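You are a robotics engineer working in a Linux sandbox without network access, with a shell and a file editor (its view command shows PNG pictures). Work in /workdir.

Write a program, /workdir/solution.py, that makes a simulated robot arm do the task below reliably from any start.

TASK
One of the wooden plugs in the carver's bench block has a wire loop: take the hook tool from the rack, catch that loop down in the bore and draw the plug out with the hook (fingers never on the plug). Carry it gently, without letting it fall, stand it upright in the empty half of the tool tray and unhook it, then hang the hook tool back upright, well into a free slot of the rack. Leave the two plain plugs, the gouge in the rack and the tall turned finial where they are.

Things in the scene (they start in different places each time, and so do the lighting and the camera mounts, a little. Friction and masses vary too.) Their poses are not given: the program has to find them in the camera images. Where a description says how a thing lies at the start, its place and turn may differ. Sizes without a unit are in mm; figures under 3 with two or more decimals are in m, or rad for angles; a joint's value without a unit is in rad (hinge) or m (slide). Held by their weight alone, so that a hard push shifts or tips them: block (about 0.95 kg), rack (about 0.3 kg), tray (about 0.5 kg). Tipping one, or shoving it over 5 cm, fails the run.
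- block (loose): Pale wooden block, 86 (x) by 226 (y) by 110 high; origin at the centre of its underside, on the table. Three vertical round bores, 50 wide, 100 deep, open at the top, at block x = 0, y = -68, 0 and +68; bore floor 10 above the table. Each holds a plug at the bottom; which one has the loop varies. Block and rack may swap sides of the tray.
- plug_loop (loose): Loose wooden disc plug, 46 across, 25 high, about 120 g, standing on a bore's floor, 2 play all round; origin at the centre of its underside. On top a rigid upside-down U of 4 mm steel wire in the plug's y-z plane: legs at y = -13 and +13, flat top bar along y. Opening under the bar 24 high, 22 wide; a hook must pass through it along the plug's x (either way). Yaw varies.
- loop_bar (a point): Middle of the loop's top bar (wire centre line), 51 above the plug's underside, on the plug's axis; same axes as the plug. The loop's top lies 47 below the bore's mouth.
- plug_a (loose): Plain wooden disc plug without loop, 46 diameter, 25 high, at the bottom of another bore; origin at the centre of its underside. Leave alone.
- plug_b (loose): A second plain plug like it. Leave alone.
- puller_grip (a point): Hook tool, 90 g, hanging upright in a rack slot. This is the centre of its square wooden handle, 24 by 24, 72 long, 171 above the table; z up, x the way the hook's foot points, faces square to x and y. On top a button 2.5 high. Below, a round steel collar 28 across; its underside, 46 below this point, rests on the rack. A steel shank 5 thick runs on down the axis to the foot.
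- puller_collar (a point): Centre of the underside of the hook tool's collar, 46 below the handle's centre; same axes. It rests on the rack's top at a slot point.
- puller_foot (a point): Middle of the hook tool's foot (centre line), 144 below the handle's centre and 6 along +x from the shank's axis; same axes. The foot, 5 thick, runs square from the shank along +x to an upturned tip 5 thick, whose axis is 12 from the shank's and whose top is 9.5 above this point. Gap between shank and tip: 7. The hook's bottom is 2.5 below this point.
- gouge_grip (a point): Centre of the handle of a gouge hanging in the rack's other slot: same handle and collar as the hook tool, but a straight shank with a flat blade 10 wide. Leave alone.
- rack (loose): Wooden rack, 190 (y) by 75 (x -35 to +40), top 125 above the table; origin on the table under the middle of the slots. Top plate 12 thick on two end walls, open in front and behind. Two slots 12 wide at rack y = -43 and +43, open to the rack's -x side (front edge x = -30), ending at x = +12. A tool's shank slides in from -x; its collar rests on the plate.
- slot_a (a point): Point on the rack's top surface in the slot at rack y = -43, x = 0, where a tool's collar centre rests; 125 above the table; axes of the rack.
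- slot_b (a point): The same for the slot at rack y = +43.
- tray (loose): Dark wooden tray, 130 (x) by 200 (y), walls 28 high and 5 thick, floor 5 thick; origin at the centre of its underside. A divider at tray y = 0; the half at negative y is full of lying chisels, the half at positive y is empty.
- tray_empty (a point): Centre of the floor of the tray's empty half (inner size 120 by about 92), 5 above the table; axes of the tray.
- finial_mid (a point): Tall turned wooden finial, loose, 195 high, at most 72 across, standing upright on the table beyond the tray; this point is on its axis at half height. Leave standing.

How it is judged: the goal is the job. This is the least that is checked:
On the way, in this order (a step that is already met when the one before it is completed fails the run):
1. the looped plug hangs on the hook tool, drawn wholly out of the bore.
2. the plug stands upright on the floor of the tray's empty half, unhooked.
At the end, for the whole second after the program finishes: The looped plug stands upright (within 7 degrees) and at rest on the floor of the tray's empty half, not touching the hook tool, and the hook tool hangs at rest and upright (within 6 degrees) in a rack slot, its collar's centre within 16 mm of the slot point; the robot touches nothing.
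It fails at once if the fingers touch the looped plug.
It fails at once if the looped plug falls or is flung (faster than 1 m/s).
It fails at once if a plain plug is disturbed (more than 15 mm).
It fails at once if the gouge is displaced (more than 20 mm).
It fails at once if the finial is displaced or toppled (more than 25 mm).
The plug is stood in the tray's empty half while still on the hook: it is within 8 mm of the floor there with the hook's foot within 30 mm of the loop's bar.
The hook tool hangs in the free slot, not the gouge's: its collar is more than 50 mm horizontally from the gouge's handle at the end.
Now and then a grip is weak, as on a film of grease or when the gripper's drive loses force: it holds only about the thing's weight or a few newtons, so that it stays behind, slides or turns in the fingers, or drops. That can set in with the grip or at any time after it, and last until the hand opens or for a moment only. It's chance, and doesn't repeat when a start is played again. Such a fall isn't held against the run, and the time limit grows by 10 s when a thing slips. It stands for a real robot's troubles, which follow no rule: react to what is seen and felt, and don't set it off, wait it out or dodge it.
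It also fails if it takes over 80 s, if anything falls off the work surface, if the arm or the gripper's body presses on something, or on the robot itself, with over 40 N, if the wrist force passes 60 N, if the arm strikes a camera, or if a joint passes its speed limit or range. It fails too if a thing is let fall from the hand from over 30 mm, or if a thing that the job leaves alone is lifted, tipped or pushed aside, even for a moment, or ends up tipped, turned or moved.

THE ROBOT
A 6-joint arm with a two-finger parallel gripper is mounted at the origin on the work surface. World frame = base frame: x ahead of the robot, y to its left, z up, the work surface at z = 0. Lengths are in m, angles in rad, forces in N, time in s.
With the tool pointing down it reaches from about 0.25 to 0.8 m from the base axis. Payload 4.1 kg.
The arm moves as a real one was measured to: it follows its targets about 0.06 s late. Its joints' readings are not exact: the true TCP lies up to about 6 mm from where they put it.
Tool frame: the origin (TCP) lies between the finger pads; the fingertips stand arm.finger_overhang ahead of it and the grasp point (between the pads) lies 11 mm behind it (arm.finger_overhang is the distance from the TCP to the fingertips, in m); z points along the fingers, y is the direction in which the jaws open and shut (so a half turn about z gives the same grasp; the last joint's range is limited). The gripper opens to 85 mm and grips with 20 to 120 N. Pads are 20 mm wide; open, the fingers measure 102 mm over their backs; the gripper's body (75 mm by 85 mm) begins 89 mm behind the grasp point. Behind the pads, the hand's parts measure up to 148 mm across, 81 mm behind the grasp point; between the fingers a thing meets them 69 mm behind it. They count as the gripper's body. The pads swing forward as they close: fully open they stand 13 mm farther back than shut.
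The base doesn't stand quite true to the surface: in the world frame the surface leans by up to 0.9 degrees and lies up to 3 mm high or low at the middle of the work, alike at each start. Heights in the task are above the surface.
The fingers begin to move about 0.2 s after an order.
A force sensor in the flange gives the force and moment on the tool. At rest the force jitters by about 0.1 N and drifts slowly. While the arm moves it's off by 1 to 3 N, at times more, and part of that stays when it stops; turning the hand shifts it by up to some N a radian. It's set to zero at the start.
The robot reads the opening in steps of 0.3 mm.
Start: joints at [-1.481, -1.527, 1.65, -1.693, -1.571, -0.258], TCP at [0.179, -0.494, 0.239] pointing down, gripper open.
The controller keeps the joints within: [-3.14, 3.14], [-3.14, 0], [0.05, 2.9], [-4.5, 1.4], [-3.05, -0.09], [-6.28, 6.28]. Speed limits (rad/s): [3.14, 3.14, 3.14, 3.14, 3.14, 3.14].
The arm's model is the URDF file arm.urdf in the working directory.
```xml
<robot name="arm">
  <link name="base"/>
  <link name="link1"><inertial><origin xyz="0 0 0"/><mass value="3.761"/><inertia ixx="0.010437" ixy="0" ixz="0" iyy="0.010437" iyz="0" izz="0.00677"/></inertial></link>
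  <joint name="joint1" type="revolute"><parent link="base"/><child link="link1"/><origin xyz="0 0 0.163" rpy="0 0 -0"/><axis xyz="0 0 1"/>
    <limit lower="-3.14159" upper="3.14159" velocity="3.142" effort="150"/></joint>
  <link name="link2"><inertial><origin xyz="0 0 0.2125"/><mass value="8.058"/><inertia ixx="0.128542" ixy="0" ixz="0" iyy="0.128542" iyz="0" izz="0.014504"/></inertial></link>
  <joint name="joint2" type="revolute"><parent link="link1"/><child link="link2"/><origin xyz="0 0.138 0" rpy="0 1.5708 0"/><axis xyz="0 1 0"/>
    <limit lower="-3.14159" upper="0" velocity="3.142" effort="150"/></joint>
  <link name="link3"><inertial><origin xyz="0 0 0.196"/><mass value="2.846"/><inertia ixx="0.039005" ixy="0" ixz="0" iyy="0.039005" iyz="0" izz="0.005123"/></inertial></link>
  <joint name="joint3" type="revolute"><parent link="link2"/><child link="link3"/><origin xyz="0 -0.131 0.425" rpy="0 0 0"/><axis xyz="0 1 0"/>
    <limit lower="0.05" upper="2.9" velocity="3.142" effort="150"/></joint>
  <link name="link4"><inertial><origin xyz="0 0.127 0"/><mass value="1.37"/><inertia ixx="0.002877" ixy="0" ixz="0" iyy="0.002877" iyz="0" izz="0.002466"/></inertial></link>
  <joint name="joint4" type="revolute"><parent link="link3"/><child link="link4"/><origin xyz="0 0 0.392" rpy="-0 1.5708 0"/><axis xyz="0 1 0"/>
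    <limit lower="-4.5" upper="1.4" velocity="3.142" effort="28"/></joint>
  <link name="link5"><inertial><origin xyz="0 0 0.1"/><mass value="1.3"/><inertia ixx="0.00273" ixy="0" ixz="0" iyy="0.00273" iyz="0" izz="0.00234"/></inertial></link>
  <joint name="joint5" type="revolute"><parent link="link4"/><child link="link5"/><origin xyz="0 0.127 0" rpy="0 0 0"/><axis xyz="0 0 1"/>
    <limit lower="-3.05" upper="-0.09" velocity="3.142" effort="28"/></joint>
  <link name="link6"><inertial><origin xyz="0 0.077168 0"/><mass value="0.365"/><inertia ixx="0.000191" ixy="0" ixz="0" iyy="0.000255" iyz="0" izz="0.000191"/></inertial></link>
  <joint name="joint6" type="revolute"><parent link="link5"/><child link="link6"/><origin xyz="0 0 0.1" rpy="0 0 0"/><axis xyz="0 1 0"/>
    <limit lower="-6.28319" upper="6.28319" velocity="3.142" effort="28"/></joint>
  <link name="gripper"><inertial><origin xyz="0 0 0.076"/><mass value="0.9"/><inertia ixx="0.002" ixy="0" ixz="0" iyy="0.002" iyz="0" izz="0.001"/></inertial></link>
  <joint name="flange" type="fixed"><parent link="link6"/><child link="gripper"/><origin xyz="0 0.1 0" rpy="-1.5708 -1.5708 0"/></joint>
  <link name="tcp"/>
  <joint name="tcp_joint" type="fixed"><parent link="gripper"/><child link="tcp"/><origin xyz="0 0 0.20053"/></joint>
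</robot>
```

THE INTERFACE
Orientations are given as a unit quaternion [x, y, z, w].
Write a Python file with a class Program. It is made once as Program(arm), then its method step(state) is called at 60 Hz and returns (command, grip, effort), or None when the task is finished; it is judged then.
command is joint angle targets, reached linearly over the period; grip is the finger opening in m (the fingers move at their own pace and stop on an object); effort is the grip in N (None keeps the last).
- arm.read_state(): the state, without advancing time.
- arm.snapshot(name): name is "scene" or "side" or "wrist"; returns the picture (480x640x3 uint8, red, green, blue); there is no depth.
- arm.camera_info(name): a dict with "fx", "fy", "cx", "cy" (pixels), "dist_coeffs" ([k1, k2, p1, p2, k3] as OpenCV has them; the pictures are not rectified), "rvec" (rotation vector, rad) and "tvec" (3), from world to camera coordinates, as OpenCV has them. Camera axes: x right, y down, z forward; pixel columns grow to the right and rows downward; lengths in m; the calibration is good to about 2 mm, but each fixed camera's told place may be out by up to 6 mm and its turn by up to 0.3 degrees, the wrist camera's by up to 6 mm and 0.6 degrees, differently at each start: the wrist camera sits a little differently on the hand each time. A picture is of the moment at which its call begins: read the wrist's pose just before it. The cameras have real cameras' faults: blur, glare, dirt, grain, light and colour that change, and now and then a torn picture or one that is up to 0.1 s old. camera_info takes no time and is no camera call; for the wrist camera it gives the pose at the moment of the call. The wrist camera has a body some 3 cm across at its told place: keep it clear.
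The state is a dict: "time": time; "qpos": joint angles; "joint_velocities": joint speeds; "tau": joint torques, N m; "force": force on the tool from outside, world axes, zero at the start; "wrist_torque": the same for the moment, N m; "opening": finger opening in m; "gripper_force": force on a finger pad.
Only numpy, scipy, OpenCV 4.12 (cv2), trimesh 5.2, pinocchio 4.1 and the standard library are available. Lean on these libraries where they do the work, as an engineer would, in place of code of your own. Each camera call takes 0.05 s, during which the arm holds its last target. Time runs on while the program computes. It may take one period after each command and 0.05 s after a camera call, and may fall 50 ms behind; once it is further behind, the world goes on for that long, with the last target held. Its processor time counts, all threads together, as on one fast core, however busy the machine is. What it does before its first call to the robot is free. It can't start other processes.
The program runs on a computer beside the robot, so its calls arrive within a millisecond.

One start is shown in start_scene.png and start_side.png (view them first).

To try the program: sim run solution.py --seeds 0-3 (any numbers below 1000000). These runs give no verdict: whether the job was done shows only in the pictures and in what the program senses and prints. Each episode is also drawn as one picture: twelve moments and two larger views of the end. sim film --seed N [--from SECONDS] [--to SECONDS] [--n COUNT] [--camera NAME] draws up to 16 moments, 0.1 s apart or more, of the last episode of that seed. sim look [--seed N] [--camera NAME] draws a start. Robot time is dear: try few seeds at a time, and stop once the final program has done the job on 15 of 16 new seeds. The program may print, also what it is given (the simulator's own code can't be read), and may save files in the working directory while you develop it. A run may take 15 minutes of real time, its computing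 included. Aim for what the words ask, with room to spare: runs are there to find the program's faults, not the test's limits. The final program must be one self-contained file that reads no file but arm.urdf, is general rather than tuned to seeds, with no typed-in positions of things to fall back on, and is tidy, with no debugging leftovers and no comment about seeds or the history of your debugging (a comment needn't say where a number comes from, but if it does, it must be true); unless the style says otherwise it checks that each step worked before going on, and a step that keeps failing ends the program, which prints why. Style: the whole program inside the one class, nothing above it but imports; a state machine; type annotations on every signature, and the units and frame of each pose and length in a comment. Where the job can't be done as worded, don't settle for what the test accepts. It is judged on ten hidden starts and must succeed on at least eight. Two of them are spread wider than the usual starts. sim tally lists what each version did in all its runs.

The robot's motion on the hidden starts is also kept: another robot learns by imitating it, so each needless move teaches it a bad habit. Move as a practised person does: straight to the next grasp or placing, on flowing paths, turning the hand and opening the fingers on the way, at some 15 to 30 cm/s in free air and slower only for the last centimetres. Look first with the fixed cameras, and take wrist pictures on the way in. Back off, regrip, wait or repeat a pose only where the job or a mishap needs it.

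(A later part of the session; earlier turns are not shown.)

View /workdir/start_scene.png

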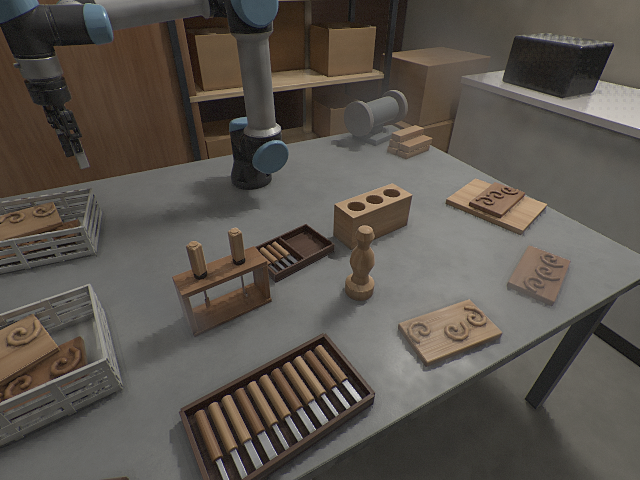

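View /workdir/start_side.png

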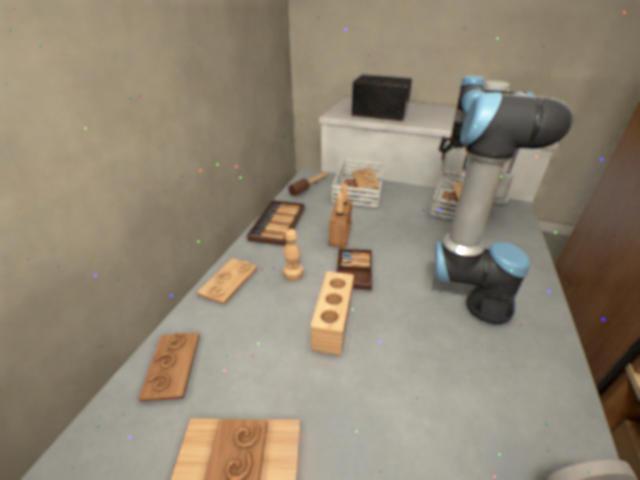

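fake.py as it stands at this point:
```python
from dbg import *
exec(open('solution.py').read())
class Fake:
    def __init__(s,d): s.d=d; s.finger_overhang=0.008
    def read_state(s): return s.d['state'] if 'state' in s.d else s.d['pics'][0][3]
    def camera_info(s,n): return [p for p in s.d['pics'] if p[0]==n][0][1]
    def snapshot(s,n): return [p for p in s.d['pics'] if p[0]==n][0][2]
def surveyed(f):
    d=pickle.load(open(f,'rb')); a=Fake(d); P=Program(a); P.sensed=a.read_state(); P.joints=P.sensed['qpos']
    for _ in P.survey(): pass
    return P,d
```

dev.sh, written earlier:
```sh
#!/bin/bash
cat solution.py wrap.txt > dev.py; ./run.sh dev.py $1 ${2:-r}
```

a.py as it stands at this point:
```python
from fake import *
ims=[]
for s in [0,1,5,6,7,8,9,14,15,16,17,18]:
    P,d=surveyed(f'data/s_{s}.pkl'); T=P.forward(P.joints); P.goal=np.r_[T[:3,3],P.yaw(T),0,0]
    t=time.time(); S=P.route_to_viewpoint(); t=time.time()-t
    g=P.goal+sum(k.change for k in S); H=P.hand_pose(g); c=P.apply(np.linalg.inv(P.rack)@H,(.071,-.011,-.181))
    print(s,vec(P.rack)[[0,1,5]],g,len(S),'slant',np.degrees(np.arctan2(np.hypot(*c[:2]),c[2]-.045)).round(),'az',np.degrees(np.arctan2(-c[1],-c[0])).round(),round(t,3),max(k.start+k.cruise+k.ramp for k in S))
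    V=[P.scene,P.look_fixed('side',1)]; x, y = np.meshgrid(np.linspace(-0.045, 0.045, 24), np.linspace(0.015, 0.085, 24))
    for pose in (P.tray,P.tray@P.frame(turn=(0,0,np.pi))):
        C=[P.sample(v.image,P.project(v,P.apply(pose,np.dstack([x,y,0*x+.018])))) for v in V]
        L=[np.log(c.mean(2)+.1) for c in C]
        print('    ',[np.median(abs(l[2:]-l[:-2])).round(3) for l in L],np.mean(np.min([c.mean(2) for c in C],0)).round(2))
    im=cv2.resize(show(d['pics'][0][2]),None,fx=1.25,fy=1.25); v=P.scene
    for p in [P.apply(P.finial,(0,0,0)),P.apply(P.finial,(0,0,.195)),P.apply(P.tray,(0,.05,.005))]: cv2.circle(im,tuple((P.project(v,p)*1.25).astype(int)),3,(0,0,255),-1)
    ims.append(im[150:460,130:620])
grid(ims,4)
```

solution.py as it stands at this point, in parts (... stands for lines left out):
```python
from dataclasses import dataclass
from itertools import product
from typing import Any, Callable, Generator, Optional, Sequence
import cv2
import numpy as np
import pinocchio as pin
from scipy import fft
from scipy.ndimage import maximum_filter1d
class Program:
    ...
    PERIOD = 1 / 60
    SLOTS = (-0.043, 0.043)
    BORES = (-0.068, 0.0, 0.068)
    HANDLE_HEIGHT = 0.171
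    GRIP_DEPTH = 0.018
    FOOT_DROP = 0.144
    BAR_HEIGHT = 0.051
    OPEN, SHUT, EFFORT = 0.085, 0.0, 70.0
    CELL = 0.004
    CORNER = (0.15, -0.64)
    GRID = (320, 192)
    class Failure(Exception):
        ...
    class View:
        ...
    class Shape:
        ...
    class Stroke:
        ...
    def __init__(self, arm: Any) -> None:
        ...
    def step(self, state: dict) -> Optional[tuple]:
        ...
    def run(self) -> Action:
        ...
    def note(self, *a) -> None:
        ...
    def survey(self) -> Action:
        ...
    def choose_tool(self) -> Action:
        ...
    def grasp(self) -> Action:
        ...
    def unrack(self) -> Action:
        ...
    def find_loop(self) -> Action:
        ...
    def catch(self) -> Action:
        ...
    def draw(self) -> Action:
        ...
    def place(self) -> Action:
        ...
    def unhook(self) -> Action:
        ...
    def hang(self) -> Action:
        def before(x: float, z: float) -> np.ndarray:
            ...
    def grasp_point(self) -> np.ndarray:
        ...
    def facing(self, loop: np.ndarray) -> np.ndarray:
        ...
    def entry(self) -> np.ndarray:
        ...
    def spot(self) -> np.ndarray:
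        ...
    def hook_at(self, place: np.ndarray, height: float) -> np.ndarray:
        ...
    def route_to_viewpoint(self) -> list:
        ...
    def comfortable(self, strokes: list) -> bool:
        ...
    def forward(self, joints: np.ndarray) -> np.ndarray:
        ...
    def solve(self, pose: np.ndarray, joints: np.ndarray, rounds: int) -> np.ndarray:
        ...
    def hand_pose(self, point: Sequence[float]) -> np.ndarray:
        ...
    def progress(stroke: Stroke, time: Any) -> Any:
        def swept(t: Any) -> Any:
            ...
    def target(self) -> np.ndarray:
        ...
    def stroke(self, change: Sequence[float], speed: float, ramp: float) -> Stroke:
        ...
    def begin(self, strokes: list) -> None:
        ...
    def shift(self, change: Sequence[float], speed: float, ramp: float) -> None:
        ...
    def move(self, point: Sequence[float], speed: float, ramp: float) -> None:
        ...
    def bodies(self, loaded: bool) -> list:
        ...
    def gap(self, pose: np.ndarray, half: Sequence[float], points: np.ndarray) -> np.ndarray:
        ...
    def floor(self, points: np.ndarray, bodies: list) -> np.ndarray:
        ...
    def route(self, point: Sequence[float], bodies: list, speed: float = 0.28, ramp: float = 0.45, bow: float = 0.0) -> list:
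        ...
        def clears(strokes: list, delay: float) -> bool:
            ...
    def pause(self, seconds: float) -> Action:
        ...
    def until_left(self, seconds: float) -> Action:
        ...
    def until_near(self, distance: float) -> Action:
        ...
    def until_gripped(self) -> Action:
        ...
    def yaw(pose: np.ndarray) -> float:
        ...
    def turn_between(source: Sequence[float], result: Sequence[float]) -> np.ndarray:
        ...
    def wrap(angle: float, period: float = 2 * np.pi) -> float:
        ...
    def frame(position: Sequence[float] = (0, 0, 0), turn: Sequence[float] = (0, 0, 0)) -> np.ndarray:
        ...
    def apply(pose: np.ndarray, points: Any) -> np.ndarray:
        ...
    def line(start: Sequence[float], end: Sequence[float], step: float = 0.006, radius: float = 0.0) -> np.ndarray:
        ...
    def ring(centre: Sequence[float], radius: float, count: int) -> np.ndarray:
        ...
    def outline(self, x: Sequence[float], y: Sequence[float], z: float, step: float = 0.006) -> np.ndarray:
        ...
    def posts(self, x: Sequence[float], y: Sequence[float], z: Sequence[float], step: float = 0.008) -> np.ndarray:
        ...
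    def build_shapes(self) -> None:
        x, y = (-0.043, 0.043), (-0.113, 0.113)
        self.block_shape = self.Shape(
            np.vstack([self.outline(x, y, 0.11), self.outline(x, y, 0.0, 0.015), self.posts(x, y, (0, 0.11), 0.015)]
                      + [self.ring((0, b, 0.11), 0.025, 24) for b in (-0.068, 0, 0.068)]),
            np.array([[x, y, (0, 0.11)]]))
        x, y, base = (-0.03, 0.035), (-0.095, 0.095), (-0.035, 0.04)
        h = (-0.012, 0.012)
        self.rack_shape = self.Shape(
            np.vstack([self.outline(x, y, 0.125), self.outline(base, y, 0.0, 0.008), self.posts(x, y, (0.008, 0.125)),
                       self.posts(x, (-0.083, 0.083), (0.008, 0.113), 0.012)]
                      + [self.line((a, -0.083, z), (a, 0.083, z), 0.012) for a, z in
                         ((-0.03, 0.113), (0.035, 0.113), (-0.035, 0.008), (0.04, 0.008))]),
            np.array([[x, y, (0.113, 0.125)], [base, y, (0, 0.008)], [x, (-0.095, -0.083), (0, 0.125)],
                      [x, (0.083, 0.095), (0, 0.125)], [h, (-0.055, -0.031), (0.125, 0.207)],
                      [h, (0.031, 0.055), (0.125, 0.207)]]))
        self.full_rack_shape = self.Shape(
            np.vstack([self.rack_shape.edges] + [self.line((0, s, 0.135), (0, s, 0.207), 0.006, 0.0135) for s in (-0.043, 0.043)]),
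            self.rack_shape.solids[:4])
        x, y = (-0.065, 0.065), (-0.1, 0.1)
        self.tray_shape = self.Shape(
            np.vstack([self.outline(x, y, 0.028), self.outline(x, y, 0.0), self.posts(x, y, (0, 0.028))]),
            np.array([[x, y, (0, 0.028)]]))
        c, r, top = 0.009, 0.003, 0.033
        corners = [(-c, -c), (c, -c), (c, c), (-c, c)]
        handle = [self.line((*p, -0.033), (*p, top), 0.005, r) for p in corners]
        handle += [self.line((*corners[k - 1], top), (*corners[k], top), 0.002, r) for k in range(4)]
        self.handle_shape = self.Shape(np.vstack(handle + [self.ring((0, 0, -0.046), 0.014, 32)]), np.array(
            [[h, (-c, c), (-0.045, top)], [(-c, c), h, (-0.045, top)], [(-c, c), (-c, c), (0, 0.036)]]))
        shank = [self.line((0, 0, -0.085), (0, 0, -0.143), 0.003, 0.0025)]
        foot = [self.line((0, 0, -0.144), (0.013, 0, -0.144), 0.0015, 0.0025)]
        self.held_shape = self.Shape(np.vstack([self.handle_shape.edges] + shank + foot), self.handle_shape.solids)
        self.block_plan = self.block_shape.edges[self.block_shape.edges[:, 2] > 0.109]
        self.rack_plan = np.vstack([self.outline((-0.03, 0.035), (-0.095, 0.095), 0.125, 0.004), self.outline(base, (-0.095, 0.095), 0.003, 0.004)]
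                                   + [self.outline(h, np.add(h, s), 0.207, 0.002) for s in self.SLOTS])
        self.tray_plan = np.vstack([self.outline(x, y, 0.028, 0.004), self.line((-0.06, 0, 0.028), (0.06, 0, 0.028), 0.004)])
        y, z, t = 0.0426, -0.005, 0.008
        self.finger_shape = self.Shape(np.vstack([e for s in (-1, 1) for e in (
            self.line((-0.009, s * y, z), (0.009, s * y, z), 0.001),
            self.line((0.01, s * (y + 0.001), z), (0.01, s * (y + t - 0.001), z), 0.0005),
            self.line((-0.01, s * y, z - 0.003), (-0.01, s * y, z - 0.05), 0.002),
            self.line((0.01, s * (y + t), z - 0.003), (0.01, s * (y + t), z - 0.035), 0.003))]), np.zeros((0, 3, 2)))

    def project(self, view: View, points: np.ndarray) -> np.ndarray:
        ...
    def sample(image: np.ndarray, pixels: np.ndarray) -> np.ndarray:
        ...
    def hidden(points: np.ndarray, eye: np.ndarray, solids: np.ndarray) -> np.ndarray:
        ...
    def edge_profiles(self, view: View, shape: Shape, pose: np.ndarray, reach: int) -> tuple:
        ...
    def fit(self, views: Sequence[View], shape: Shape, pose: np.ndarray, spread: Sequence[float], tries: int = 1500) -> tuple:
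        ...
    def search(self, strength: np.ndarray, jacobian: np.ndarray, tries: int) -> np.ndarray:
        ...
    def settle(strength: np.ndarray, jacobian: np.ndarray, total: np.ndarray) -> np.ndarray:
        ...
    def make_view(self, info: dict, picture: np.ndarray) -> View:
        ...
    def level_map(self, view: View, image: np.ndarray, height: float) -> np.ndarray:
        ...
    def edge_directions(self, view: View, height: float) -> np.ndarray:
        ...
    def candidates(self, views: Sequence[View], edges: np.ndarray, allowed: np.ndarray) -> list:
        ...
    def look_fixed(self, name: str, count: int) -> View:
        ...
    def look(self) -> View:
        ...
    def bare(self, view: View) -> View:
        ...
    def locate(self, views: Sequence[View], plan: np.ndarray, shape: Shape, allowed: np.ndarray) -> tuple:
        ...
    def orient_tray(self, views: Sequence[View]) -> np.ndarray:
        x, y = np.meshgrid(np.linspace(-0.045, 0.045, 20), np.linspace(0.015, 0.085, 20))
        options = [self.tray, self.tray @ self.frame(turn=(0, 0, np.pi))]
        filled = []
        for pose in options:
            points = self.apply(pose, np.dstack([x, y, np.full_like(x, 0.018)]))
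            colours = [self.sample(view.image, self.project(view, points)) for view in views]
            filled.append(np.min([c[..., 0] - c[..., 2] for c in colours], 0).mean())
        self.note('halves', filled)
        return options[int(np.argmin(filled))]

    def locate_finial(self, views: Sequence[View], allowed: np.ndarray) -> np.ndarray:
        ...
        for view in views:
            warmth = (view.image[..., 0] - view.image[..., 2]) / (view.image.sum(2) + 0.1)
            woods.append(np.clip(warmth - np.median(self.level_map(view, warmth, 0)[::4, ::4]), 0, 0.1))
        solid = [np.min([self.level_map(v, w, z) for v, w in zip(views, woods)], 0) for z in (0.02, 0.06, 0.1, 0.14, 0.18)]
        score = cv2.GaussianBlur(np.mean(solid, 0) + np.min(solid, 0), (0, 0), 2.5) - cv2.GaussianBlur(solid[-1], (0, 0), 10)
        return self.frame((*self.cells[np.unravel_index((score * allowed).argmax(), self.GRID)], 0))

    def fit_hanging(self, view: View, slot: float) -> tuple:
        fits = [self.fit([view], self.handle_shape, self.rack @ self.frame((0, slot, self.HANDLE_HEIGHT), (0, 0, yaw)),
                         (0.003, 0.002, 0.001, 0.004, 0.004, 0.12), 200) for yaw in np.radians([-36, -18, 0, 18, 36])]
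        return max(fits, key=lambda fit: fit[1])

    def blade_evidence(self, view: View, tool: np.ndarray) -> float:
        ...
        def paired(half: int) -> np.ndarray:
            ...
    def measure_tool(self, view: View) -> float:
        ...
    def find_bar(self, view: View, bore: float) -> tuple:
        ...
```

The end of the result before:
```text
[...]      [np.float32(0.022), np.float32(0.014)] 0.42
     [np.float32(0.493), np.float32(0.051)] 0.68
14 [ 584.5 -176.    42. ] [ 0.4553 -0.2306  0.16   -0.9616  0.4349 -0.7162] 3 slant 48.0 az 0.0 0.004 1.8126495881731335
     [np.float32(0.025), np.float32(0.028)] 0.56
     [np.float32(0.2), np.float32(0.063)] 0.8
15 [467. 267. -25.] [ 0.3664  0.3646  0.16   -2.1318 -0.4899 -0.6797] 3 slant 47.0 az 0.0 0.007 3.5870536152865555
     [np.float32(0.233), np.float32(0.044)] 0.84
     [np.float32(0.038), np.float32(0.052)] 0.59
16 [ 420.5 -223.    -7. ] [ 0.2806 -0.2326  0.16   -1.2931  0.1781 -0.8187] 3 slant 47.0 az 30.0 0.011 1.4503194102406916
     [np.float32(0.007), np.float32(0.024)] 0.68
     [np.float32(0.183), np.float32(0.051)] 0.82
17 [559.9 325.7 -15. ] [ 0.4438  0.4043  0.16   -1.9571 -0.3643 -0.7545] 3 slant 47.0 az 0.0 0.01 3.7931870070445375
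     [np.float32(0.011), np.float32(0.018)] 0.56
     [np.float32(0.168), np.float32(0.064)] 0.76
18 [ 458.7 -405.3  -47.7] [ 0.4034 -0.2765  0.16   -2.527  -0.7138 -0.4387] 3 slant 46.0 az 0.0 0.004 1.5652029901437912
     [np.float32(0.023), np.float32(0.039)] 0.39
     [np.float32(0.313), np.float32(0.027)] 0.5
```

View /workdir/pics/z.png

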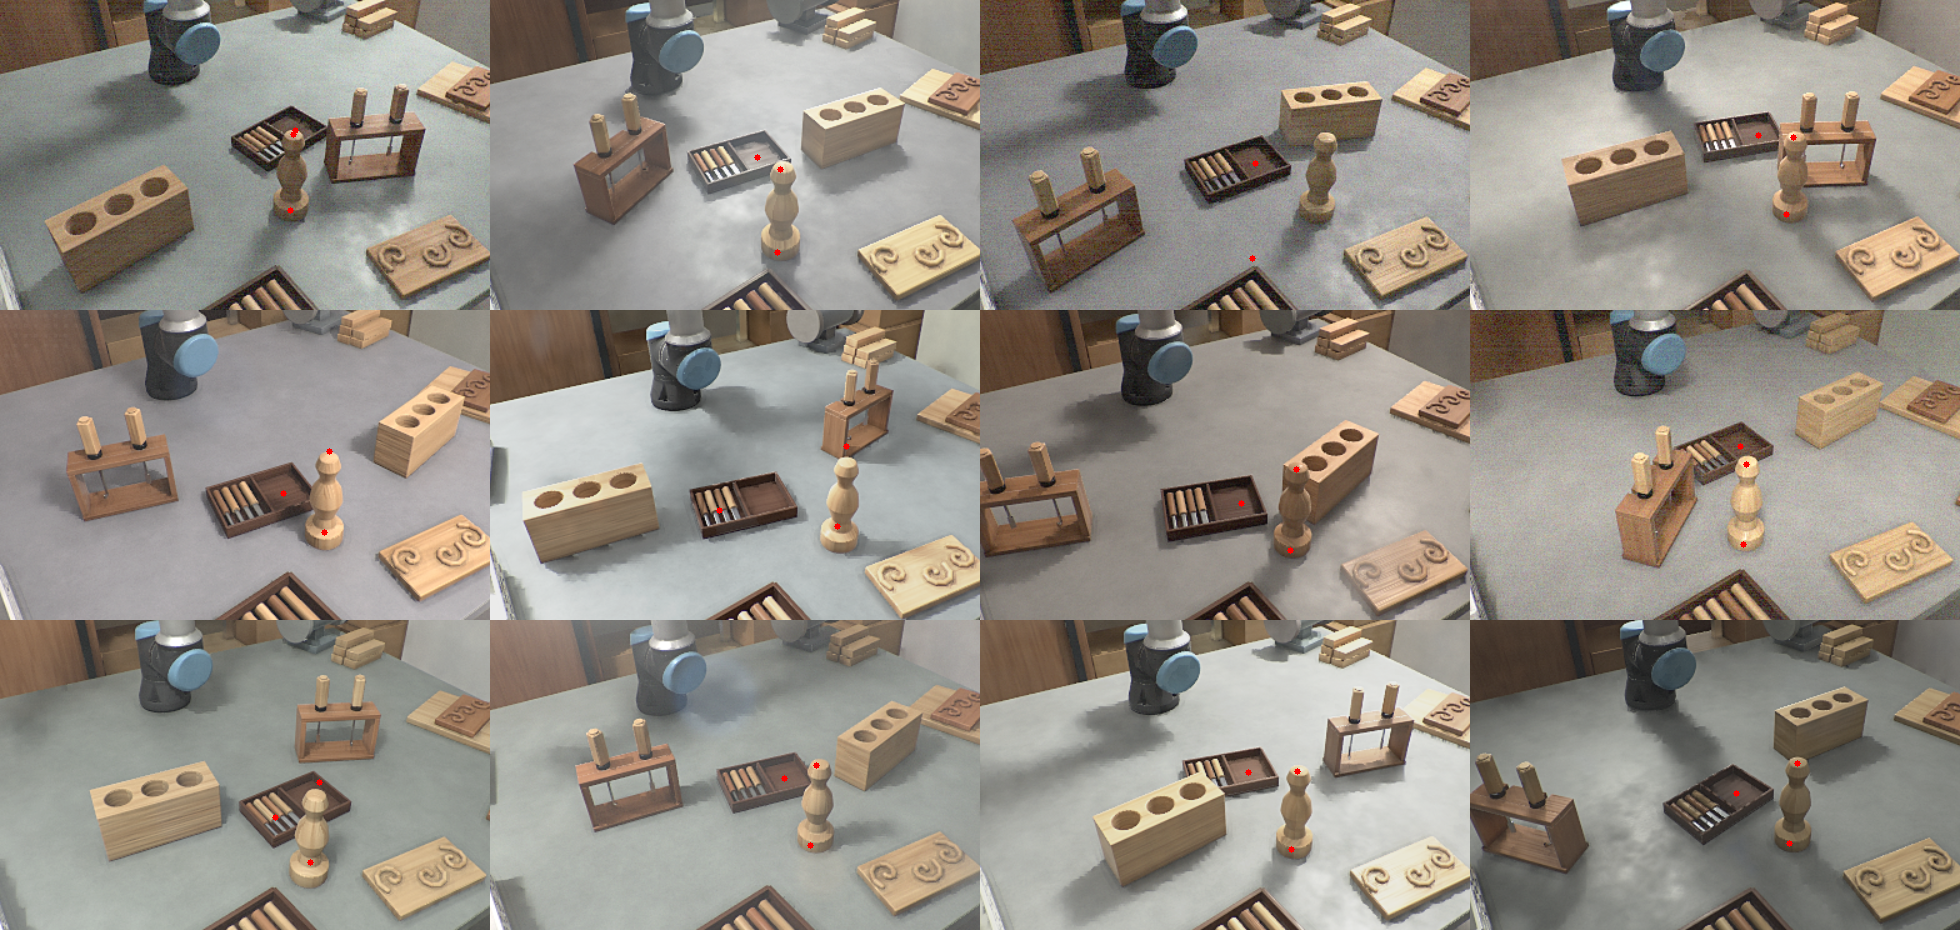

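```bash
cd /workdir; cat > a.py <<'E'
from fake import *
ims=[]
for s in [1,7,16,18]:
    P,d=surveyed(f'data/s_{s}.pkl'); v=P.scene; b=P.finial[:3,3]; sd=np.cross([0,0,1],v.pose[:3,3]-b); sd/=np.linalg.norm(sd)
    a,z=np.meshgrid(np.arange(-200,201)*2.5e-4,np.arange(880,-120,-1)*2.5e-4)
    im=show(P.sample(v.image,P.project(v,b+a[...,None]*sd+z[...,None]*[0,0,1])))
    im[::80]=(0,255,0); im[:,::40]=(0,255,0); ims.append(im)
grid(ims,4)
E
python3 a.py
```

View /workdir/pics/z.png

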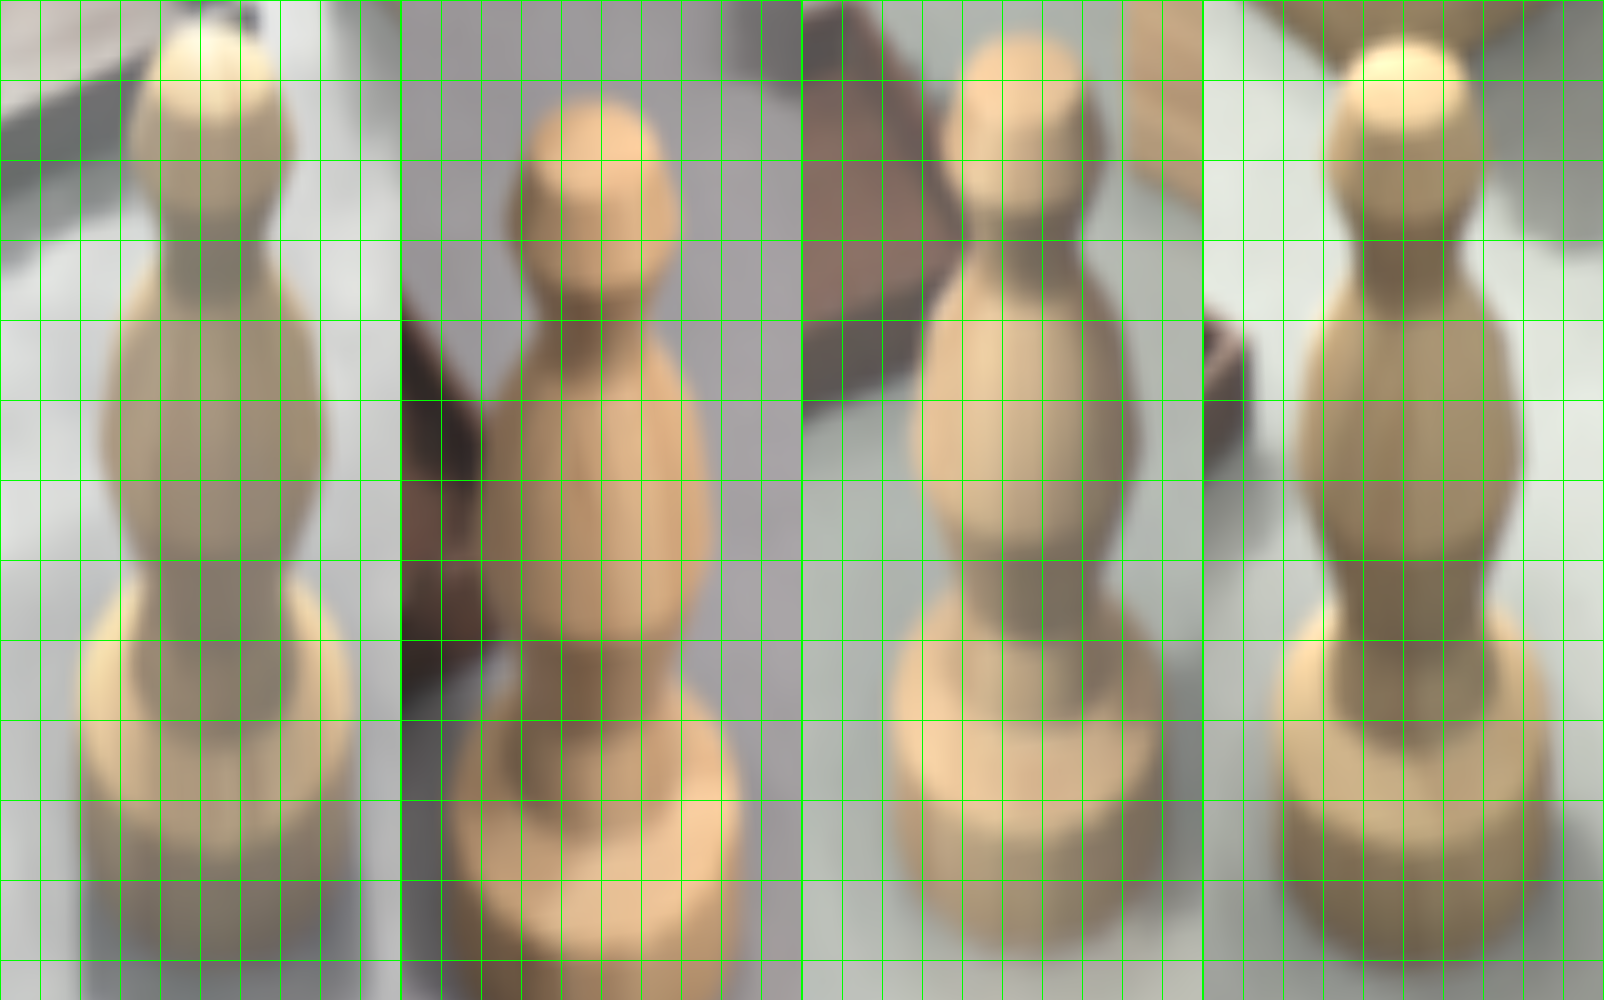

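```bash
cd /workdir; cat > ed.py <<'E'
class Ed:
    def __init__(s,f='solution.py'): s.f=f; s.s=open(f).read()
    def cut(s,a,b,new):
        i=s.s.index(a); j=s.s.index(b,i); s.s=s.s[:i]+new+s.s[j:]
    def rep(s,a,b):
        assert a in s.s, a
        s.s=s.s.replace(a,b)
    def save(s): open(s.f,'w').write(s.s)
E
python3 - <<'E'
from ed import Ed
e=Ed()
e.cut("        x, y = np.meshgrid(np.linspace(-0.045, 0.045, 20)","    def fit_hanging",'''        x, y = np.meshgrid(np.linspace(-0.045, 0.045, 24), np.linspace(0.015, 0.085, 24))
        options = [self.tray, self.tray @ self.frame(turn=(0, 0, np.pi))]
        stripes = np.zeros(2)
        for (k, pose), view in product(enumerate(options), views):
            pixels = self.project(view, self.apply(pose, np.dstack([x, y, np.full_like(x, 0.018)])))
            shade = np.log(self.sample(view.image, pixels).mean(2) + 0.1)
            stripes[k] += np.median(abs(shade[2:] - shade[:-2]))
        self.note('halves', stripes)
        return options[stripes.argmin()]

    def locate_finial(self, views: Sequence[View], allowed: np.ndarray) -> np.ndarray:
        woods = []
        for view in views:
            warmth = (view.image[..., 0] - view.image[..., 2]) / (view.image.sum(2) + 0.1)
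            woods.append(np.clip(warmth - np.median(self.level_map(view, warmth, 0)[::4, ::4]), 0, 0.05))
        solid = [np.min([self.level_map(v, w, z) for v, w in zip(views, woods)], 0) for z in (0.02, 0.06, 0.1, 0.14, 0.18)]
        score = cv2.GaussianBlur(np.mean(solid, 0) + np.min(solid, 0), (0, 0), 2.5) * allowed
        fits = []
        for _ in range(5):
            peak = self.cells[np.unravel_index(score.argmax(), self.GRID)]
            score[np.linalg.norm(self.cells - peak, axis=2) < 0.04] = 0
            fits.append(self.fit(views, self.finial_shape, self.frame((*peak, 0)), (0.012, 0.012, 0.002, 0, 0, 0), 300))
        self.note('finials', [f[1] for f in fits])
        return max(fits, key=lambda fit: fit[1])[0]

''')
e.rep("        self.block_plan =","""        turned = self.line((0, 0, 0), (0, 0, 0.195), 0.005, 1.0)
        turned[:, 6] *= np.interp(turned[:, 2], (0, 0.035, 0.062, 0.1, 0.13, 0.15, 0.174, 0.195),
                                  (0.035, 0.035, 0.018, 0.029, 0.024, 0.013, 0.021, 0.015))
        self.finial_shape = self.Shape(np.vstack([turned, self.ring((0, 0, 0), 0.035, 30), self.ring((0, 0, 0.195), 0.015, 14)]),
                                       np.array([[(-0.025, 0.025), (-0.025, 0.025), (0, 0.03)]]))
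        self.block_plan =""")
e.save()
E
cat > a.py <<'E'
from fake import *
Program.note=lambda s,*a: print(a) if a[0] in('finials','halves') else 0
for s in [0,1,5,6,7,8,9,14,15,16,17,18]:
    P,d=surveyed(f'data/s_{s}.pkl'); print(s,vec(P.finial),vec(P.tray))
E
python3 a.py | cut -c1-140; ./dev.sh 5
```

```text
('halves', array([0.0858, 0.3143]))
('finials', [0.7193937301635742, 0.7196642756462097, 0.424679160118103, 0.3128158748149872, 0.34146279096603394])
0 [645.2  -0.5   0.8   0.    0.    0. ] [439.5 104.3   0.5   0.    0.   12. ]
('halves', array([0.0505, 0.3081]))
('finials', [0.6572554707527161, 0.49687132239341736, 0.33855414390563965, 0.29021185636520386, 0.3098139464855194])
1 [721.4 -51.2  -1.7   0.    0.    0. ] [469.7   5.4  -5.1   0.    0.   -6.1]
('halves', array([0.0839, 0.3779]))
('finials', [0.6799392104148865, 0.6688212156295776, 0.2978871762752533, 0.24737350642681122, 0.6688826680183411])
5 [699.6  79.4  -2.6   0.    0.    0. ] [509.7   2.6  -3.8   0.    0.   -1.4]
('halves', array([0.0322, 0.3889]))
('finials', [0.5909750461578369, 0.43134185671806335, 0.3425856828689575, 0.26451045274734497, 0.24493703246116638])
6 [672.   61.7  -4.2   0.    0.    0. ] [413.9 101.   -4.6   0.    0.  -17.2]
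('halves', array([0.0645, 0.3898]))
('finials', [0.6112794876098633, 0.6266366839408875, 0.3343636393547058, 0.2859877049922943, 0.35845059156417847])
7 [721.8   7.9   1.    0.    0.    0. ] [571.2 -35.1   0.8   0.    0.   -8.8]
('halves', array([0.0473, 0.4653]))
('finials', [0.4912862181663513, 0.49028459191322327, 0.2667124569416046, 0.3721437156200409, 0.2529388964176178])
8 [711.3  78.8   2.    0.    0.    0. ] [546.8 -52.8  -8.5   0.    0.  -11. ]
('halves', array([0.0364, 0.544 ]))
('finials', [0.511680543422699, 0.5126714110374451, 0.39139294624328613, 0.3366348445415497, 0.3122212886810303])
9 [717.8  20.1   0.6   0.    0.    0. ] [555.1 -51.1  -2.9   0.    0.  -16.1]
('halves', array([0.0527, 0.2632]))
('finials', [0.6489253640174866, 0.6930273771286011, 0.4134744703769684, 0.319963663816452, 0.25867196917533875])
14 [694.8 -49.9   0.8   0.    0.    0. ] [436.5  48.8  -2.9   0.    0.    5.2]
('halves', array([0.0905, 0.2767]))
('finials', [0.5434989333152771, 0.697452962398529, 0.3132959306240082, 0.35403650999069214, 0.3074800670146942])
15 [756.8 -22.7  -1.5   0.    0.    0. ] [600.   56.9  -7.5   0.    0.    2.6]
('halves', array([0.0304, 0.2339]))
('finials', [0.6603941917419434, 0.2377627044916153, 0.6288968324661255, 0.2605911195278168, 0.2677907347679138])
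16 [708.7  45.9  -2.    0.    0.    0. ] [510.2  52.9  -4.2   0.    0.  -12. ]
('halves', array([0.0288, 0.2321]))
('finials', [0.6353105306625366, 0.619587242603302, 0.6865379214286804, 0.296522319316864, 0.3030611276626587])
17 [700.1  14.4  -2.4   0.    0.    0. ] [443.5   9.8  -5.    0.    0.  -14.2]
('halves', array([0.0616, 0.3406]))
('finials', [0.6956657767295837, 0.7058774828910828, 0.6060649156570435, 0.3413967788219452, 0.30298227071762085])
18 [692.8  35.8  -3.4   0.    0.    0. ] [531.4 -39.7  -7.4   0.    0.   13.5]
seed 5: ran (22.52 s, 0.25 s of it while the program computed)
  peaks (forces smoothed over 0.04 s; joint_speed as a share of its limit): {'wrist_N': 3.83, 'joint_speed': 0.64}
  printed:
    0.00 survey
    0.00 fingers [4.8, 2.1, 1.6, 0.0, -0.1, 0.3] 0.698
    0.00 survey [485.9, 278.4, -4.2, 0.0, 0.0, -18.1] 0.712 [567.7, -343.6, 2.6, 0.0, 0.0, 13.7] 0.656 [509.8, 2.4, -3.7, 0.0, 0.0, -1.5] 0.668
    0.00 halves [0.07, 0.39]
    0.00 finials (0.667 0.651 0.292 0.222 0.625)
    0.00 tray [509.8, 2.4, -3.7, 0.0, 0.0, -1.5] finial [699.8, 79.4, -2.7, 0.0, 0.0, 0.0]
    0.00 choose_tool
    2.02 rack [570.3, -337.2, -1.7, -0.2, -1.1, 13.7] 0.736
    2.02 blades (-0.493 0.719) ([-0.8, -41.5, 173.3, -0.1, 0.1, -5.2] [-0.5, 43.7, 172.7, -0.1, 0.1, 19.9]) (0.524 0.636)
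    2.02 grasp
    3.02 rack [569.7, -336.0, -3.2, 0.2, -1.1, 13.8] 0.758 [0.4, -42.9, 170.4, -0.0, 0.1, 2.3] 0.438
    4.17 grip 0.023 68.515
    4.17 unrack
    4.52 tool [-3.1, 0.2, -19.5, -178.6, -0.1, -90.0] [-6.55, 0.34, 124.47] 0.216
    5.05 find_loop
    8.30 tool [0.1, 0.0, -18.6, -179.8, -0.0, -90.0] [-0.37, 0.14, 125.4] 0.712
    8.30 block [485.4, 280.9, -6.3, -0.2, -0.0, -18.1] 0.767 (0.024 0.045 0.383)
    8.30 catch
    9.10 tool [-0.1, -0.1, -16.6, -179.7, -0.3, -90.0] [-0.87, 0.64, 127.37] 0.585
    9.10 block [485.9, 280.4, -6.1, -0.3, -0.2, -17.9] 0.692 [0.1, 68.2, 61.0, 0.0, 0.0, 62.0] 0.428
    10.77 draw
    12.50 tool [-0.1, -0.1, -16.2, -179.5, -0.0, -90.0] [-1.5, -0.03, 127.81] 0.622
    12.50 place
    14.35 tray [510.6, 8.7, -6.3, 0.0, -0.0, -2.0] 0.674
    14.35 tool [-0.1, 0.0, -16.2, -179.7, 0.1, -90.0] [-0.94, -0.1, 127.79] 0.659
    15.62 unhook
    16.57 hang
    18.80 tool [-0.1, 0.1, -16.3, -179.5, -0.1, -90.0] [-1.38, 0.45, 127.69] 0.648
    18.80 rack [569.1, -336.5, -1.9, 0.2, -1.0, 13.6] 0.561
seed 5 drawn, picture: /workdir/pics/film_18_5.png
1 run
```

View /workdir/pics/film_18_5.png

```bash
cd /workdir; cat > view.py <<'E'
import sys
from fake import *
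def load(f):
    d=pickle.load(open(f'data/{f}.pkl','rb')); P=Program(None); out=[]
    W=[p for p in d['pics']]
    for k,p in enumerate(W):
        if p[0]!='wrist': continue
        class A:
            read_state=lambda s:p[3]; camera_info=lambda s,n:p[1]; snapshot=lambda s,n:p[2]
        P.arm=A(); P.mount=d['end']['mount']
        out.append((P.look(),p[2],p[4],W[k+1][4] if k+1<len(W) else d['end'],p[3]))
    return P,d,out
if __name__=='__main__':
    P,d,V=load(sys.argv[1]); ims=[]
    for v,im,before,after,st in V[1:]:
        im=show(im); n=before['state']
        if len(sys.argv)<3:
            cv2.drawContours(im,cv2.findContours(1-v.clear,cv2.RETR_EXTERNAL,cv2.CHAIN_APPROX_SIMPLE)[0],-1,(255,0,0),1)
            if n in('choose_tool','grasp'): draw(P,im,v,P.rack_shape,after['rack']); draw(P,im,v,P.handle_shape,after['hanging'])
            elif 'tool' in after: draw(P,im,v,P.held_shape,v.hand@after['tool'])
        cv2.putText(im,'%s %.1f'%(n,st['time']),(5,20),0,.7,(0,0,255),2); ims.append(im)
    grid(ims,3 if len(ims)<10 else 4)
E
python3 view.py r_5
```

View /workdir/pics/z.png

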